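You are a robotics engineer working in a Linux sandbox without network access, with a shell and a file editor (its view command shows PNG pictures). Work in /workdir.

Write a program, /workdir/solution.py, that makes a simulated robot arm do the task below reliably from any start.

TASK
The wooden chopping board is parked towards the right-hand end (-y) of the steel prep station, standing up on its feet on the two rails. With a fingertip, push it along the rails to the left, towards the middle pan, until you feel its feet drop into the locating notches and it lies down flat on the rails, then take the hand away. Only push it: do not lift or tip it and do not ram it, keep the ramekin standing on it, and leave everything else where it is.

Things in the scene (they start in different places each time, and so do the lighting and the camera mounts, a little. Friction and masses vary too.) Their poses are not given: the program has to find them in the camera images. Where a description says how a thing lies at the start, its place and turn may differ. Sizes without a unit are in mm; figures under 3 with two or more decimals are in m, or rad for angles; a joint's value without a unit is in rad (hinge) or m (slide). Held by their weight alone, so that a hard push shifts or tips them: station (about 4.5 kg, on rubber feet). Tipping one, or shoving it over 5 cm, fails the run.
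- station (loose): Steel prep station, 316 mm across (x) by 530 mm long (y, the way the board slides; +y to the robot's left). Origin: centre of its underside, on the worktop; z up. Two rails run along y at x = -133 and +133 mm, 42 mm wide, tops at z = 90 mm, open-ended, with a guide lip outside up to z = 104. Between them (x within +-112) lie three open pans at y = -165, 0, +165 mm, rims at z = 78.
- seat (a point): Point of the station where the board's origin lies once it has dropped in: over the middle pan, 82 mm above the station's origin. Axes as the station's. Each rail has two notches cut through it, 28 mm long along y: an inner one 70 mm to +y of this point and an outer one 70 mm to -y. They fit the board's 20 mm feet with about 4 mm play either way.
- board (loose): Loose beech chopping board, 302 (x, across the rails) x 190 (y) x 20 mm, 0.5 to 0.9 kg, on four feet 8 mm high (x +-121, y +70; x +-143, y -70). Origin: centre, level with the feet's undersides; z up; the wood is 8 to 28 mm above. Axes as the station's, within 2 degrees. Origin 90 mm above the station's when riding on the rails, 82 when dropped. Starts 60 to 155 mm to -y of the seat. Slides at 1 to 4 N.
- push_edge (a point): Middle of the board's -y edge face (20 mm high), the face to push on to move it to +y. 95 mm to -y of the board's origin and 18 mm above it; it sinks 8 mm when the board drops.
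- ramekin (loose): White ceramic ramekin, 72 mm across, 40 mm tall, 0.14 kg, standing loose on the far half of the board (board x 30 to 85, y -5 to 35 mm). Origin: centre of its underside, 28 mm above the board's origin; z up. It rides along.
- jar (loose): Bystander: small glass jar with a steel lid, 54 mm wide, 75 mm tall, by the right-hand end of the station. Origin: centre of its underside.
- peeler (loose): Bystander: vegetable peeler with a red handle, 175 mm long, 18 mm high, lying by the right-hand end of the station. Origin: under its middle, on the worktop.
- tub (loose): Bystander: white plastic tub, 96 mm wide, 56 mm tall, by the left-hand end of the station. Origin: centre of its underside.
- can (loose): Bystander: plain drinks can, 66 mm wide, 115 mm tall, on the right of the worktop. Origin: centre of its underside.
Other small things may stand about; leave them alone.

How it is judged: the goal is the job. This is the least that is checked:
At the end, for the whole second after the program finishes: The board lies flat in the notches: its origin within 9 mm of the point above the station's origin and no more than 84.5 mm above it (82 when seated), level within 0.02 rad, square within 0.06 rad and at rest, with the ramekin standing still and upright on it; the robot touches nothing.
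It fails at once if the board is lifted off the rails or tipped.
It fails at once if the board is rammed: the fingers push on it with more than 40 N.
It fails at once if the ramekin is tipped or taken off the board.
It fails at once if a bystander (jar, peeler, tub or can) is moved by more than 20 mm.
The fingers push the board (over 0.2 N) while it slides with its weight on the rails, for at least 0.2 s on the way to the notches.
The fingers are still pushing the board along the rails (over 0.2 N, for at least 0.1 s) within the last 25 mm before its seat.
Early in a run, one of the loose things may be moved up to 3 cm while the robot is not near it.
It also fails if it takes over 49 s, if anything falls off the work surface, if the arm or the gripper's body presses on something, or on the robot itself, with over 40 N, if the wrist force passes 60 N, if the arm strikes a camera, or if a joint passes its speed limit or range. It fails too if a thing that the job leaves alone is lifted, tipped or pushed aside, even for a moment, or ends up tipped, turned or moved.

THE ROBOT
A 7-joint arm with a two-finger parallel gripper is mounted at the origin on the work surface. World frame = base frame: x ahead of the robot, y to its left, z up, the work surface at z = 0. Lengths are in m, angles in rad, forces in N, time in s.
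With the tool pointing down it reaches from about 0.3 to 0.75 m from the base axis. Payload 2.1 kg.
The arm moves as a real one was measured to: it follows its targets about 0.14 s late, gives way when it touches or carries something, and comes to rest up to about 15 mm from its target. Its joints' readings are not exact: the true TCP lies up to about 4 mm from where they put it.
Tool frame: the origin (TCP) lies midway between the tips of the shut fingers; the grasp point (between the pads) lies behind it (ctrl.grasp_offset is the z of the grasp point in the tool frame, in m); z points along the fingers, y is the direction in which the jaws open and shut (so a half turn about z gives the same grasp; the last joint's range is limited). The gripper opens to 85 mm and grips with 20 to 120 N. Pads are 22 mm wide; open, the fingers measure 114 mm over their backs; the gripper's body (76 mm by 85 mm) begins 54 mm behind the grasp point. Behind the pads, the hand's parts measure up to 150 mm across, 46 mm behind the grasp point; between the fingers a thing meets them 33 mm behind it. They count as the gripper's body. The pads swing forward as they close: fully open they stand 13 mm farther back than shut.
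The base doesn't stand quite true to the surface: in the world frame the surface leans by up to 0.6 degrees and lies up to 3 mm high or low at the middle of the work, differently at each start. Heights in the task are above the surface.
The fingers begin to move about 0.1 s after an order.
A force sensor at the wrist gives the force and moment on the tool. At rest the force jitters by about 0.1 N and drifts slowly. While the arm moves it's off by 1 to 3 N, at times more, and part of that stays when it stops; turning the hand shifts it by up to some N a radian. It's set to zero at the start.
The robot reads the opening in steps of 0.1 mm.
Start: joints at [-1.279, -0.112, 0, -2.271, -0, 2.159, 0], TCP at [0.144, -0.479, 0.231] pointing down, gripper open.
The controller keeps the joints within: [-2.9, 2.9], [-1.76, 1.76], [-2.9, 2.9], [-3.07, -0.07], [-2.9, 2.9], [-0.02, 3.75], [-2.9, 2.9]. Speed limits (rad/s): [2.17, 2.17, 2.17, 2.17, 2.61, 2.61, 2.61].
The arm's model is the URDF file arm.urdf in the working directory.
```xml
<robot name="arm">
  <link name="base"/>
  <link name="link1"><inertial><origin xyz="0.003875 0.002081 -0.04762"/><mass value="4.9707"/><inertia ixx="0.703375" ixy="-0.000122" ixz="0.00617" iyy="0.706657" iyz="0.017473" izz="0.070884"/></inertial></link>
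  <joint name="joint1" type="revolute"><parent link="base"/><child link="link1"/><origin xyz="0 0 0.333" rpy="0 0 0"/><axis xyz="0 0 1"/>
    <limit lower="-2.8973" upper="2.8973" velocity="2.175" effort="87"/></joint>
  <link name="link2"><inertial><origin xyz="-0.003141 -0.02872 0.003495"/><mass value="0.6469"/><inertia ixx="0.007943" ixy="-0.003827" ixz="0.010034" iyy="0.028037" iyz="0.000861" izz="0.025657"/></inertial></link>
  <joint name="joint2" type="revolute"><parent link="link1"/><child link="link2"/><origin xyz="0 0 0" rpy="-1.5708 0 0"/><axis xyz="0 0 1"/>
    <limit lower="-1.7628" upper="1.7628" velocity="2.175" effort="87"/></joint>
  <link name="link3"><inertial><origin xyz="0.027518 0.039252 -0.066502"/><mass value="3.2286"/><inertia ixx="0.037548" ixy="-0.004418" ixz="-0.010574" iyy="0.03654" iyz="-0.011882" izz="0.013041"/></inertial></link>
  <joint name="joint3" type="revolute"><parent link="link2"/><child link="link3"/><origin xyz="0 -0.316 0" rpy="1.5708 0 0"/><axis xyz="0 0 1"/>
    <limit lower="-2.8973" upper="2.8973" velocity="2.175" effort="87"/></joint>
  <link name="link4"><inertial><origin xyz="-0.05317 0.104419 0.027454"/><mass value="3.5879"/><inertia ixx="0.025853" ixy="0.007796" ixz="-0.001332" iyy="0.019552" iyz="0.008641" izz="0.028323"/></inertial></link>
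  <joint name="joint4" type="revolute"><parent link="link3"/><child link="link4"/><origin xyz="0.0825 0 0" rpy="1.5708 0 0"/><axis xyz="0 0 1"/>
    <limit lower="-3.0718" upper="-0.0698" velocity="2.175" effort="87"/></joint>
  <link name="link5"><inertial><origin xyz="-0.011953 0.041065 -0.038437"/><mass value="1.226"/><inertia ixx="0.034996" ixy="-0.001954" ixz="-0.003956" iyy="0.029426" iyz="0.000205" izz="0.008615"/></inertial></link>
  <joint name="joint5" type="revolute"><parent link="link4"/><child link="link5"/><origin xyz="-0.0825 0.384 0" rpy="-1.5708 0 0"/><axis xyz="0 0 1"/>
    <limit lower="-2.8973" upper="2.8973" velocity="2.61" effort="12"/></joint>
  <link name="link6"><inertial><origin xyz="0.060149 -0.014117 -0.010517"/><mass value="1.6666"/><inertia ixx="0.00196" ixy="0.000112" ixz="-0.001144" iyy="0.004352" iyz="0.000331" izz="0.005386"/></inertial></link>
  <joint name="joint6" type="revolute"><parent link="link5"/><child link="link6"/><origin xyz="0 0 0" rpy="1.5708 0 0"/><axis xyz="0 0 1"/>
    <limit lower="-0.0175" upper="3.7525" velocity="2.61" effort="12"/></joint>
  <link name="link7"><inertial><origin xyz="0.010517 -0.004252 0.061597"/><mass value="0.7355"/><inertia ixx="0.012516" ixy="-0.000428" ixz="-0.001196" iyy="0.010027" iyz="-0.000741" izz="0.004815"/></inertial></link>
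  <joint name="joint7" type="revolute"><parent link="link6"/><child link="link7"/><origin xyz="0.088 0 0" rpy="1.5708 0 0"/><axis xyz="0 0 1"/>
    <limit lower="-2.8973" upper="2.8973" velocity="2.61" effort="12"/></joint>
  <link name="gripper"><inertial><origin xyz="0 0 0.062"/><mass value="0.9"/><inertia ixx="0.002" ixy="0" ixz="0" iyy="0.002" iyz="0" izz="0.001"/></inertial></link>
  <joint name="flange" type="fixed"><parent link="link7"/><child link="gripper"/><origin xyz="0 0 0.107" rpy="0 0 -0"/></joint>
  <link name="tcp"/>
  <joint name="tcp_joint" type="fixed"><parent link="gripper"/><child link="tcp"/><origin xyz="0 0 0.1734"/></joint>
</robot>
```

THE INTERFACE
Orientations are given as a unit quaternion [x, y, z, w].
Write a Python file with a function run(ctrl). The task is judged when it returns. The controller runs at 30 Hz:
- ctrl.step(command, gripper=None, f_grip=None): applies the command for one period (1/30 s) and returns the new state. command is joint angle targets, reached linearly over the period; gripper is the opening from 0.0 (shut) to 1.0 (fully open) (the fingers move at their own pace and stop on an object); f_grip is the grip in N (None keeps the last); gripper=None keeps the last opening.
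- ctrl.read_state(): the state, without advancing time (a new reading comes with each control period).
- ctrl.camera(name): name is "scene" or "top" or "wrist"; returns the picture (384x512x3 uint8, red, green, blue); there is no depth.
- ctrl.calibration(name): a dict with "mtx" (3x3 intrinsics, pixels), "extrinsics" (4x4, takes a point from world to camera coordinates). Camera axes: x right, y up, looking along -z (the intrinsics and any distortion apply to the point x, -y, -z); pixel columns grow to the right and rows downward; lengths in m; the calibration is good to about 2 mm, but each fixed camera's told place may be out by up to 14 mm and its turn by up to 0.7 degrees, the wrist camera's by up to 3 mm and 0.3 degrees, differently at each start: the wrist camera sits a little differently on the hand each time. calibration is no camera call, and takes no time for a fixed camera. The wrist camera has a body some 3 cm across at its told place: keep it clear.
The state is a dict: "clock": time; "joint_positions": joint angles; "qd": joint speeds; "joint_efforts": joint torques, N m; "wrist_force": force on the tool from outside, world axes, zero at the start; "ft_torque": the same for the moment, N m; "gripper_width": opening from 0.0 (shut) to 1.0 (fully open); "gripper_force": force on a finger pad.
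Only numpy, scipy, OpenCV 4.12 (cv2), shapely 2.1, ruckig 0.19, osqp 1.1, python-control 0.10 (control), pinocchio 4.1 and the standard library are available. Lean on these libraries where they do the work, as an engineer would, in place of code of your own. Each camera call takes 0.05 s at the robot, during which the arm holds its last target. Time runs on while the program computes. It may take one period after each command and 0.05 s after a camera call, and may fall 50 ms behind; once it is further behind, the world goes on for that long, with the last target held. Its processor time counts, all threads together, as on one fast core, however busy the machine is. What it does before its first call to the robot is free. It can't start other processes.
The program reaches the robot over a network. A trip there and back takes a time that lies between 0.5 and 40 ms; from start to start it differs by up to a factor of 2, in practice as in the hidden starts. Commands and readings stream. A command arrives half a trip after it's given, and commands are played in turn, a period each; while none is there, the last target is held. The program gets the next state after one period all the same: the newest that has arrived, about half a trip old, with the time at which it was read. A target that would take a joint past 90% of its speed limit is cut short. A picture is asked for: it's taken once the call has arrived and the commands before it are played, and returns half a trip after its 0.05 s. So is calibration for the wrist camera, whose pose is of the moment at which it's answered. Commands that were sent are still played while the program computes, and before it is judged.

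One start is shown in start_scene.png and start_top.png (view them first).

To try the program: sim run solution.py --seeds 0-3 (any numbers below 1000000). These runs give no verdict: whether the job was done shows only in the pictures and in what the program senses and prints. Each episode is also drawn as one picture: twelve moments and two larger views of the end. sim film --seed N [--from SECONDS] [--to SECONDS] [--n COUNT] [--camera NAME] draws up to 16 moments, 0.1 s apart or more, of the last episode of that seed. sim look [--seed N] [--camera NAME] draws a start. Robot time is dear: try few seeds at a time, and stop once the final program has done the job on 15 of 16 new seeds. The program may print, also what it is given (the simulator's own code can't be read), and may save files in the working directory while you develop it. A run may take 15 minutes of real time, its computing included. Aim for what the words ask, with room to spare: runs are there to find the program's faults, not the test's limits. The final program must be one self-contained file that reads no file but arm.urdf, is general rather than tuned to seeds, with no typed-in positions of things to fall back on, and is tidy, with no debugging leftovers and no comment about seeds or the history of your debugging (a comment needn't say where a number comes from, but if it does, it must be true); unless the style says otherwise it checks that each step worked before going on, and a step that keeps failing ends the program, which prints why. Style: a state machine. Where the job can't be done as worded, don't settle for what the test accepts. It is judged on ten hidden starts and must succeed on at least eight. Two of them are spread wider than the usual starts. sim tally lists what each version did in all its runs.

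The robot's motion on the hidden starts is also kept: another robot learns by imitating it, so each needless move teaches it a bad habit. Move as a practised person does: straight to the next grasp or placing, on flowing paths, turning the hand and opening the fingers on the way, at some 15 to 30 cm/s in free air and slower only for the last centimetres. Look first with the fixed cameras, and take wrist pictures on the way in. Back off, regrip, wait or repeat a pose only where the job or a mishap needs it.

View /workdir/start_scene.png

View /workdir/start_top.png

```bash
cd /workdir; ls -la; sim --help; sim run --help; sim look --help; nproc; cat arm.urdf | tail -20
```

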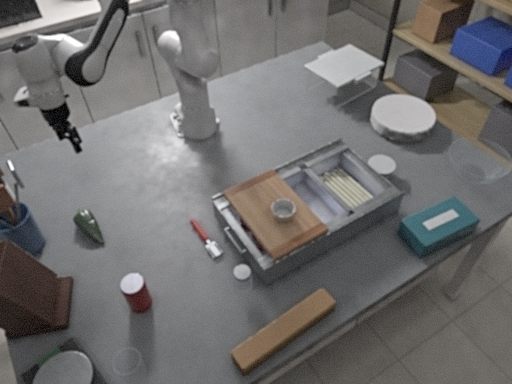

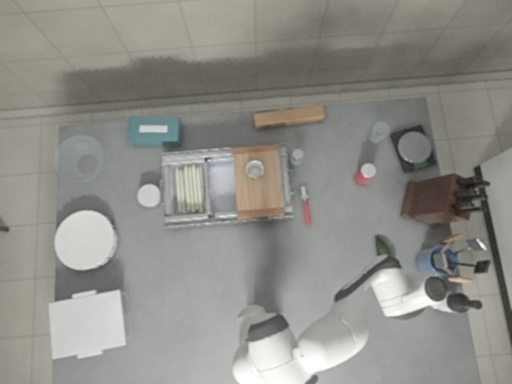

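```text
total 540
drwxr-xr-x  3 agent agent   4096 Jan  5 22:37 .
drwxr-xr-x 23 root  root    4096 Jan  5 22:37 ..
-rw-r--r--  1 agent agent   3563 Jan  1  1970 arm.urdf
drwxr-xr-x  2 agent agent   4096 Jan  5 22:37 pics
-rw-r--r--  1 agent agent 298263 Jan  1  1970 start_scene.png
-rw-r--r--  1 agent agent 235887 Jan  1  1970 start_top.png
usage: sim [-h] {run,look,film,tally} ...

positional arguments:
  {run,look,film,tally}

options:
  -h, --help            show this help message and exit
usage: sim run [-h] [--seeds SEEDS] [--film] program

positional arguments:
  program

options:
  -h, --help     show this help message and exit
  --seeds SEEDS
  --film
usage: sim look [-h] [--seed SEED] [--camera CAMERA]

options:
  -h, --help       show this help message and exit
  --seed SEED
  --camera CAMERA
4
  <link name="link3"><inertial><origin xyz="0.027518 0.039252 -0.066502"/><mass value="3.2286"/><inertia ixx="0.037548" ixy="-0.004418" ixz="-0.010574" iyy="0.03654" iyz="-0.011882" izz="0.013041"/></inertial></link>
  <joint name="joint3" type="revolute"><parent link="link2"/><child link="link3"/><origin xyz="0 -0.316 0" rpy="1.5708 0 0"/><axis xyz="0 0 1"/>
    <limit lower="-2.8973" upper="2.8973" velocity="2.175" effort="87"/></joint>
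  <link name="link4"><inertial><origin xyz="-0.05317 0.104419 0.027454"/><mass value="3.5879"/><inertia ixx="0.025853" ixy="0.007796" ixz="-0.001332" iyy="0.019552" iyz="0.008641" izz="0.028323"/></inertial></link>
  <joint name="joint4" type="revolute"><parent link="link3"/><child link="link4"/><origin xyz="0.0825 0 0" rpy="1.5708 0 0"/><axis xyz="0 0 1"/>
    <limit lower="-3.0718" upper="-0.0698" velocity="2.175" effort="87"/></joint>
  <link name="link5"><inertial><origin xyz="-0.011953 0.041065 -0.038437"/><mass value="1.226"/><inertia ixx="0.034996" ixy="-0.001954" ixz="-0.003956" iyy="0.029426" iyz="0.000205" izz="0.008615"/></inertial></link>
  <joint name="joint5" type="revolute"><parent link="link4"/><child link="link5"/><origin xyz="-0.0825 0.384 0" rpy="-1.5708 0 0"/><axis xyz="0 0 1"/>
    <limit lower="-2.8973" upper="2.8973" velocity="2.61" effort="12"/></joint>
  <link name="link6"><inertial><origin xyz="0.060149 -0.014117 -0.010517"/><mass value="1.6666"/><inertia ixx="0.00196" ixy="0.000112" ixz="-0.001144" iyy="0.004352" iyz="0.000331" izz="0.005386"/></inertial></link>
  <joint name="joint6" type="revolute"><parent link="link5"/><child link="link6"/><origin xyz="0 0 0" rpy="1.5708 0 0"/><axis xyz="0 0 1"/>
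    <limit lower="-0.0175" upper="3.7525" velocity="2.61" effort="12"/></joint>
  <link name="link7"><inertial><origin xyz="0.010517 -0.004252 0.061597"/><mass value="0.7355"/><inertia ixx="0.012516" ixy="-0.000428" ixz="-0.001196" iyy="0.010027" iyz="-0.000741" izz="0.004815"/></inertial></link>
  <joint name="joint7" type="revolute"><parent link="link6"/><child link="link7"/><origin xyz="0.088 0 0" rpy="1.5708 0 0"/><axis xyz="0 0 1"/>
    <limit lower="-2.8973" upper="2.8973" velocity="2.61" effort="12"/></joint>
  <link name="gripper"><inertial><origin xyz="0 0 0.062"/><mass value="0.9"/><inertia ixx="0.002" ixy="0" ixz="0" iyy="0.002" iyz="0" izz="0.001"/></inertial></link>
  <joint name="flange" type="fixed"><parent link="link7"/><child link="gripper"/><origin xyz="0 0 0.107" rpy="0 0 -0"/></joint>
  <link name="tcp"/>
  <joint name="tcp_joint" type="fixed"><parent link="gripper"/><child link="tcp"/><origin xyz="0 0 0.1734"/></joint>
</robot>
```

```bash
cd /workdir; for s in 1 2 3; do sim look --seed $s; done; sim look --seed 1 --camera wrist; sim look --seed 1 --camera top; ls pics; sim tally; which python python3; python3 -c "import cv2,pinocchio,ruckig;print('ok')"; python3 -c "import matplotlib"
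```

```text
picture: /workdir/pics/look_1.png
picture: /workdir/pics/look_2.png
picture: /workdir/pics/look_3.png
picture: /workdir/pics/look_4.png
picture: /workdir/pics/look_5.png
look_1.png
look_2.png
look_3.png
look_4.png
look_5.png
no runs yet
/bin/python
/bin/python3
ok
```

```bash
cd /workdir; python3 -c "
import cv2,numpy as np
ims=[cv2.imread(f'pics/look_{i}.png') for i in range(1,6)]
print([i.shape for i in ims])
"
```

View /workdir/pics/look_1.png

View /workdir/pics/look_4.png

```text
[(384, 512, 3), (384, 512, 3), (384, 512, 3), (384, 512, 3), (384, 512, 3)]
```

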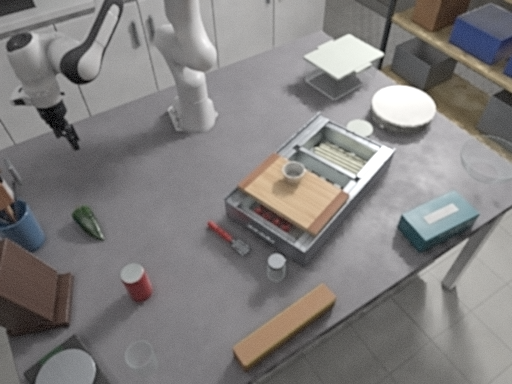

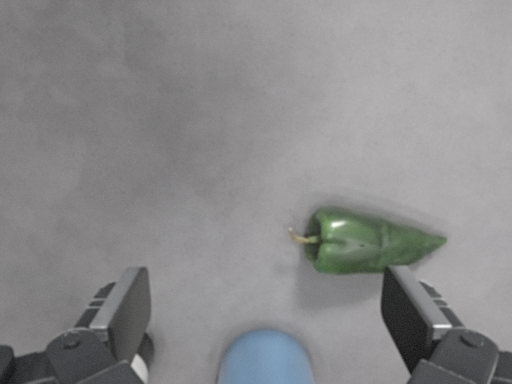

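```bash
cd /workdir; mkdir -p dev data; cat > dev/grab.py <<'E'
import numpy as np, pickle, time
def run(ctrl):
    d={}
    for n in ("scene","top","wrist"):
        d[n]=(ctrl.camera(n),ctrl.calibration(n))
    s=ctrl.read_state(); d['state']=s
    np.set_printoptions(precision=4,suppress=True)
    for n in ("scene","top","wrist"): print(n,d[n][1])
    print(s, ctrl.grasp_offset,[a for a in dir(ctrl) if not a.startswith('_')])
    pickle.dump(d,open('data/grab_%d.pkl'%(int(d['top'][0].sum())),'wb'))
E
sim run dev/grab.py --seeds 0-3; ls data
for s in $(seq 10 25); do sim look --seed $s --camera top;sim look --seed $s --camera scene; done >/dev/null; ls pics
python3 -c "
import cv2,numpy as np
ims=[cv2.imread(f'pics/look_{i}.png')[80:280,110:400] for i in range(6,38,2)]
cv2.imwrite('dev/s.png',cv2.resize(np.vstack([np.hstack(ims[i:i+4]) for i in range(0,16,4)]),None,fx=1.6,fy=1.6,interpolation=cv2.INTER_CUBIC))
ims=[cv2.imread(f'pics/look_{i}.png')[100:320,160:450] for i in range(7,38,2)]
cv2.imwrite('dev/s2.png',cv2.resize(np.vstack([np.hstack(ims[i:i+4]) for i in range(0,16,4)]),None,fx=1.6,fy=1.6,interpolation=cv2.INTER_CUBIC))
"
```

View /workdir/dev/s.png

View /workdir/dev/s2.png

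```text
seed 0: ran (1.57 s)
  peaks (forces smoothed over 0.04 s; joint_speed as a share of its limit): {'wrist_N': 0.05, 'joint_speed': 0.0}
  printed:
    scene {'mtx': array([[430.9041,   0.    , 259.8616],
           [  0.    , 430.9041, 196.1532],
           [  0.    ,   0.    ,   1.    ]]), 'extrinsics': array([[ 0.5263,  0.8502,  0.012 , -0.2417],
           [-0.6362,  0.3843,  0.669 ,  0.2641],
           [ 0.5642, -0.3597,  0.7432, -1.7745],
           [ 0.    ,  0.    ,  0.    ,  1.    ]])}
    top {'mtx': array([[382.8088,   0.    , 258.7474],
           [  0.    , 382.8088, 197.5662],
           [  0.    ,   0.    ,   1.    ]]), 'extrinsics': array([[ 0.0141, -0.9999, -0.0028, -0.0379],
           [ 0.9806,  0.0133,  0.1958, -0.5261],
           [-0.1957, -0.0055,  0.9806, -1.5677],
           [ 0.    ,  0.    ,  0.    ,  1.    ]])}
    wrist {'mtx': array([[398.3623,   0.    , 253.8521],
           [  0.    , 398.3623, 189.1652],
           [  0.    ,   0.    ,   1.    ]]), 'extrinsics': array([[ 0.9579,  0.2871,  0.0009,  0.0062],
           [-0.2732,  0.9126, -0.3042,  0.5151],
           [-0.0881,  0.2912,  0.9526, -0.2282],
           [ 0.    ,  0.    ,  0.    ,  1.    ]])}
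    {'clock': 0.2583, 'joint_positions': array([-1.279 , -0.1122,  0.    , -2.271 ,  0.    ,  2.1591, -0.    ]), 'qd': array([-0.0022,  0.0002, -0.0017, -0.0009,  0.0002, -0.0004,  0.0026]), 'joint_efforts': array([ -0.0576, -26.0011,  -0.1302,  22.5312,   0.619 ,   2.4978,
             0.0199]), 'wrist_force': array([-0.0594,  0.1406,  0.0116]), 'ft_torque': array([-0.0012, -0.0039, -0.0018]), 'gripper_force': 0.0, 'gripper_width': 1.0003747072599531} -0.0187 ['MotionError', 'calibration', 'camera', 'grasp_offset', 'read_state', 'step']
seed 1: ran (1.52 s)
  peaks (forces smoothed over 0.04 s; joint_speed as a share of its limit): {'wrist_N': 0.04, 'joint_speed': 0.0}
  printed:
    scene {'mtx': array([[430.9041,   0.    , 259.8616],
           [  0.    , 430.9041, 196.1532],
           [  0.    ,   0.    ,   1.    ]]), 'extrinsics': array([[ 0.5403,  0.8414, -0.0135, -0.2592],
           [-0.6388,  0.4205,  0.6443,  0.309 ],
           [ 0.5477, -0.3395,  0.7647, -1.745 ],
           [ 0.    ,  0.    ,  0.    ,  1.    ]])}
    top {'mtx': array([[382.8088,   0.    , 258.7474],
           [  0.    , 382.8088, 197.5662],
           [  0.    ,   0.    ,   1.    ]]), 'extrinsics': array([[-0.0873, -0.9962, -0.0054,  0.0215],
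           [ 0.9772, -0.0867,  0.1937, -0.5207],
           [-0.1934,  0.0116,  0.9811, -1.5439],
           [ 0.    ,  0.    ,  0.    ,  1.    ]])}
    wrist {'mtx': array([[398.3623,   0.    , 253.8521],
           [  0.    , 398.3623, 189.1652],
           [  0.    ,   0.    ,   1.    ]]), 'extrinsics': array([[ 0.9579,  0.2871,  0.0009,  0.0062],
           [-0.2732,  0.9126, -0.3042,  0.5151],
           [-0.0881,  0.2912,  0.9526, -0.2282],
           [ 0.    ,  0.    ,  0.    ,  1.    ]])}
    {'clock': 0.2167, 'joint_positions': array([-1.279 , -0.1122,  0.    , -2.271 , -0.    ,  2.1591,  0.    ]), 'qd': array([-0.0002,  0.0018, -0.0014, -0.0013,  0.0012, -0.0015,  0.0001]), 'joint_efforts': array([  0.2188, -26.1223,   0.1562,  22.4619,   0.5605,   2.4345,
            -0.0462]), 'wrist_force': array([0.0321, 0.0259, 0.1545]), 'ft_torque': array([-0.0075,  0.0012, -0.0013]), 'gripper_force': 0.0, 'gripper_width': 1.0003747072599531} -0.0187 ['MotionError', 'calibration', 'camera', 'grasp_offset', 'read_state', 'step']
seed 2: ran (1.52 s)
  peaks (forces smoothed over 0.04 s; joint_speed as a share of its limit): {'wrist_N': 0.06, 'joint_speed': 0.0}
  printed:
    scene {'mtx': array([[430.9041,   0.    , 259.8616],
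           [  0.    , 430.9041, 196.1532],
           [  0.    ,   0.    ,   1.    ]]), 'extrinsics': array([[ 0.5311,  0.847 ,  0.0238, -0.272 ],
           [-0.6445,  0.3856,  0.6603,  0.2631],
           [ 0.5501, -0.366 ,  0.7507, -1.7272],
           [ 0.    ,  0.    ,  0.    ,  1.    ]])}
    top {'mtx': array([[382.8088,   0.    , 258.7474],
           [  0.    , 382.8088, 197.5662],
           [  0.    ,   0.    ,   1.    ]]), 'extrinsics': array([[ 0.1091, -0.994 , -0.0091, -0.0573],
           [ 0.9731,  0.1049,  0.205 , -0.5226],
           [-0.2028, -0.0312,  0.9787, -1.5484],
           [ 0.    ,  0.    ,  0.    ,  1.    ]])}
    wrist {'mtx': array([[398.3623,   0.    , 253.8521],
           [  0.    , 398.3623, 189.1652],
           [  0.    ,   0.    ,   1.    ]]), 'extrinsics': array([[ 0.9579,  0.2871,  0.0009,  0.0062],
           [-0.2732,  0.9126, -0.3042,  0.5151],
           [-0.0881,  0.2912,  0.9526, -0.2282],
           [ 0.    ,  0.    ,  0.    ,  1.    ]])}
    {'clock': 0.2167, 'joint_positions': array([-1.279 , -0.1122,  0.    , -2.271 , -0.    ,  2.1591,  0.    ]), 'qd': array([ 0.0003, -0.0001, -0.001 ,  0.0001,  0.002 , -0.0019,  0.0009]), 'joint_efforts': array([ -0.1317, -26.0192,  -0.2276,  22.5489,   0.6097,   2.466 ,
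            -0.0252]), 'wrist_force': array([-0.0329,  0.1408,  0.1143]), 'ft_torque': array([-0.005 , -0.0042,  0.0011]), 'gripper_force': 0.0, 'gripper_width': 1.0003747072599531} -0.0187 ['MotionError', 'calibration', 'camera', 'grasp_offset', 'read_state', 'step']
seed 3: ran (1.52 s)
  peaks (forces smoothed over 0.04 s; joint_speed as a share of its limit): {'wrist_N': 0.06, 'joint_speed': 0.0}
  printed:
    scene {'mtx': array([[430.9041,   0.    , 259.8616],
           [  0.    , 430.9041, 196.1532],
           [  0.    ,   0.    ,   1.    ]]), 'extrinsics': array([[ 0.5168,  0.8561,  0.0036, -0.2373],
           [-0.6527,  0.3913,  0.6488,  0.2886],
           [ 0.554 , -0.3376,  0.761 , -1.7391],
           [ 0.    ,  0.    ,  0.    ,  1.    ]])}
    top {'mtx': array([[382.8088,   0.    , 258.7474],
           [  0.    , 382.8088, 197.5662],
           [  0.    ,   0.    ,   1.    ]]), 'extrinsics': array([[ 0.015 , -0.9999,  0.0008, -0.0514],
           [ 0.9842,  0.0149,  0.1765, -0.5022],
           [-0.1765, -0.0019,  0.9843, -1.5854],
           [ 0.    ,  0.    ,  0.    ,  1.    ]])}
    wrist {'mtx': array([[398.3623,   0.    , 253.8521],
           [  0.    , 398.3623, 189.1652],
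           [  0.    ,   0.    ,   1.    ]]), 'extrinsics': array([[ 0.9579,  0.2871,  0.0009,  0.0062],
           [-0.2733,  0.9126, -0.3042,  0.5151],
           [-0.0881,  0.2912,  0.9526, -0.2282],
           [ 0.    ,  0.    ,  0.    ,  1.    ]])}
    {'clock': 0.2167, 'joint_positions': array([-1.279 , -0.1122,  0.0001, -2.271 ,  0.    ,  2.1591, -0.    ]), 'qd': array([-0.0033,  0.0033,  0.0004,  0.0003, -0.0011,  0.0014, -0.0017]), 'joint_efforts': array([ -0.2588, -26.1358,  -0.3911,  22.4549,   0.5447,   2.456 ,
             0.0022]), 'wrist_force': array([0.1018, 0.0818, 0.0214]), 'ft_torque': array([-0.0009,  0.0018,  0.0011]), 'gripper_force': 0.0, 'gripper_width': 1.0003747072599531} -0.0187 ['MotionError', 'calibration', 'camera', 'grasp_offset', 'read_state', 'step']
4 run
grab_70675038.pkl
grab_72272137.pkl
grab_74552458.pkl
grab_76403229.pkl
look_1.png
look_10.png
look_11.png
look_12.png
look_13.png
look_14.png
look_15.png
look_16.png
look_17.png
look_18.png
look_19.png
look_2.png
look_20.png
look_21.png
look_22.png
look_23.png
look_24.png
look_25.png
look_26.png
look_27.png
look_28.png
look_29.png
look_3.png
look_30.png
look_31.png
look_32.png
look_33.png
look_34.png
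look_35.png
look_36.png
look_37.png
look_4.png
look_5.png
look_6.png
look_7.png
look_8.png
look_9.png
```

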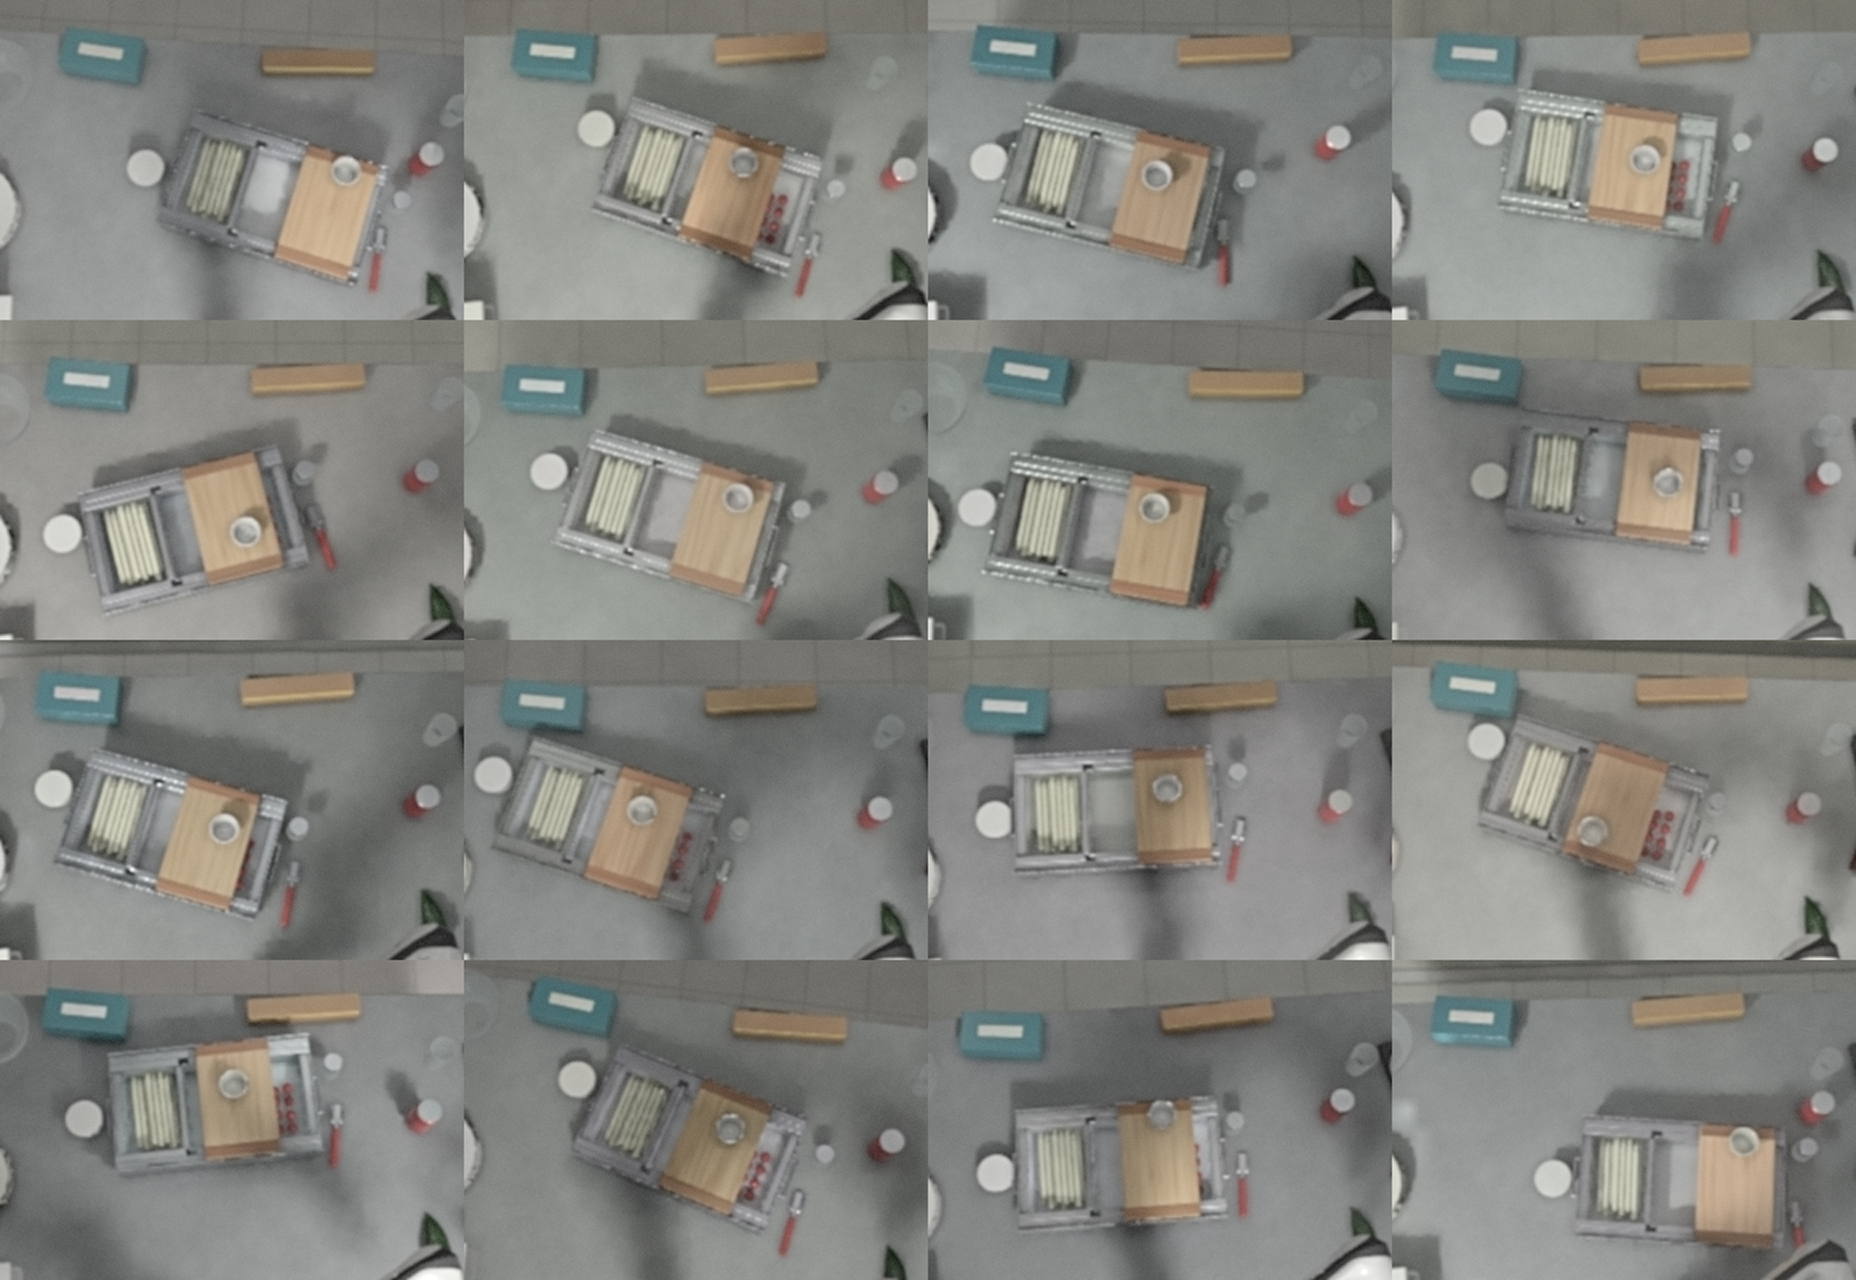

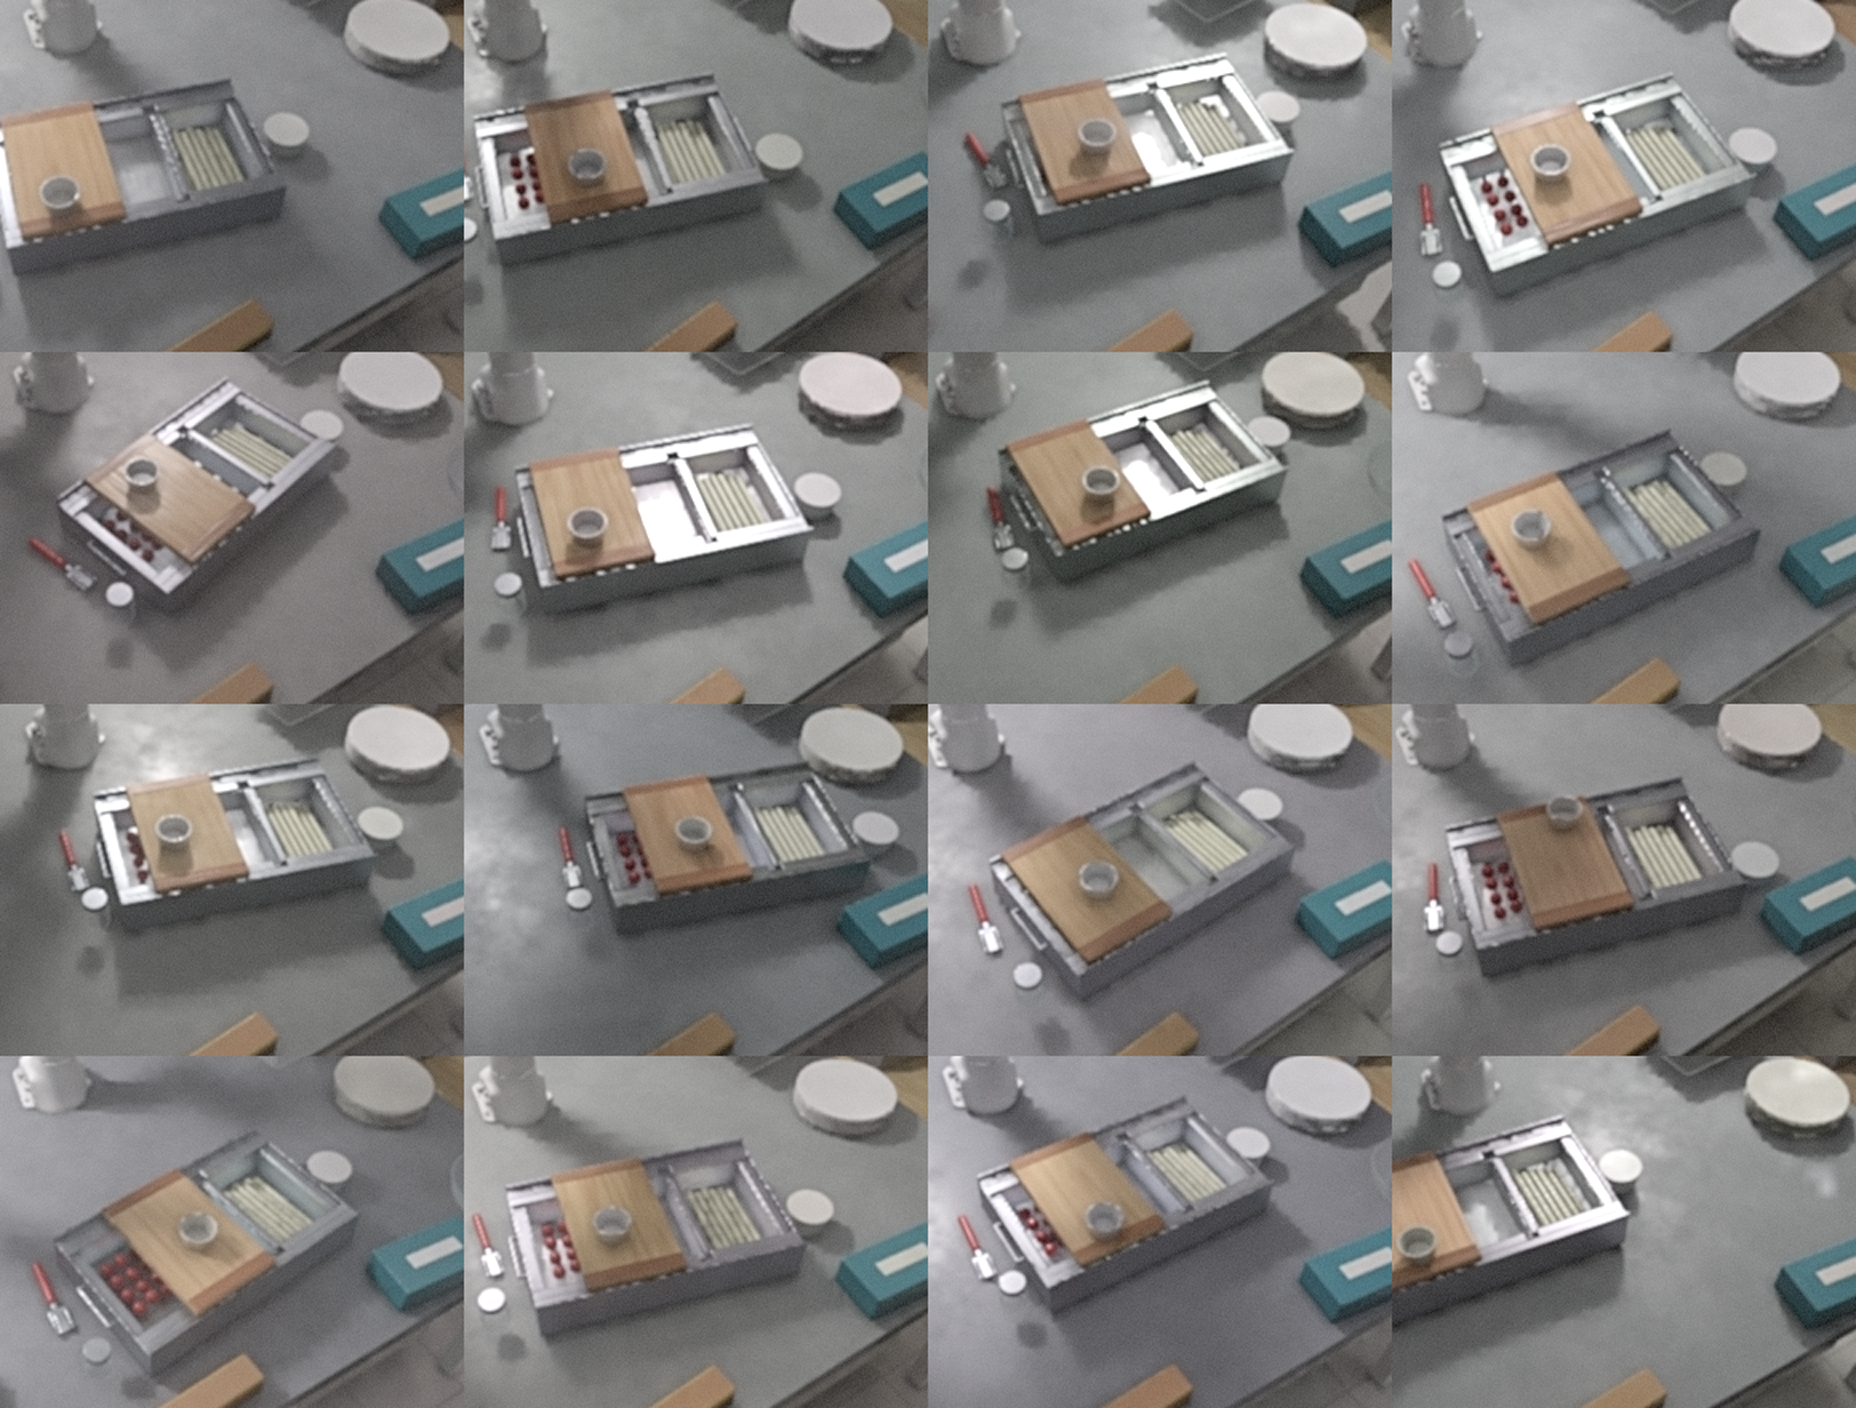

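```bash
cd /workdir; cat > dev/rect.py <<'E'
import numpy as np,cv2,pickle,glob
def proj(c,P):
    E=c['extrinsics'];p=(P@E[:3,:3].T+E[:3,3])*[1,-1,-1];u=p@c['mtx'].T;return (u[...,:2]/u[...,2:]).astype(np.float32)
rows=[]
for f in sorted(glob.glob('data/grab*')):
    d=pickle.load(open(f,'rb'));r=[]
    for n in('top','scene'):
        im,c=d[n]
        X,Y=np.meshgrid(np.arange(.85,.25,-.002),np.arange(.45,-.45,-.002),indexing='ij')
        uv=proj(c,np.stack([X,Y,X*0+.118],-1))
        a=im.astype(np.float32);w=np.minimum(a[...,0]-a[...,1],1.5*(a[...,1]-a[...,2]))/(a[...,0]+10)
        r+=[cv2.remap(im[...,::-1],uv,None,cv2.INTER_CUBIC),cv2.cvtColor(np.clip(cv2.remap(w,uv,None,1)*900,0,255).astype(np.uint8),cv2.COLOR_GRAY2BGR)]
    rows.append(np.hstack(r))
cv2.imwrite('dev/s.png',np.vstack(rows))
E
python3 dev/rect.py
```

View /workdir/dev/s.png

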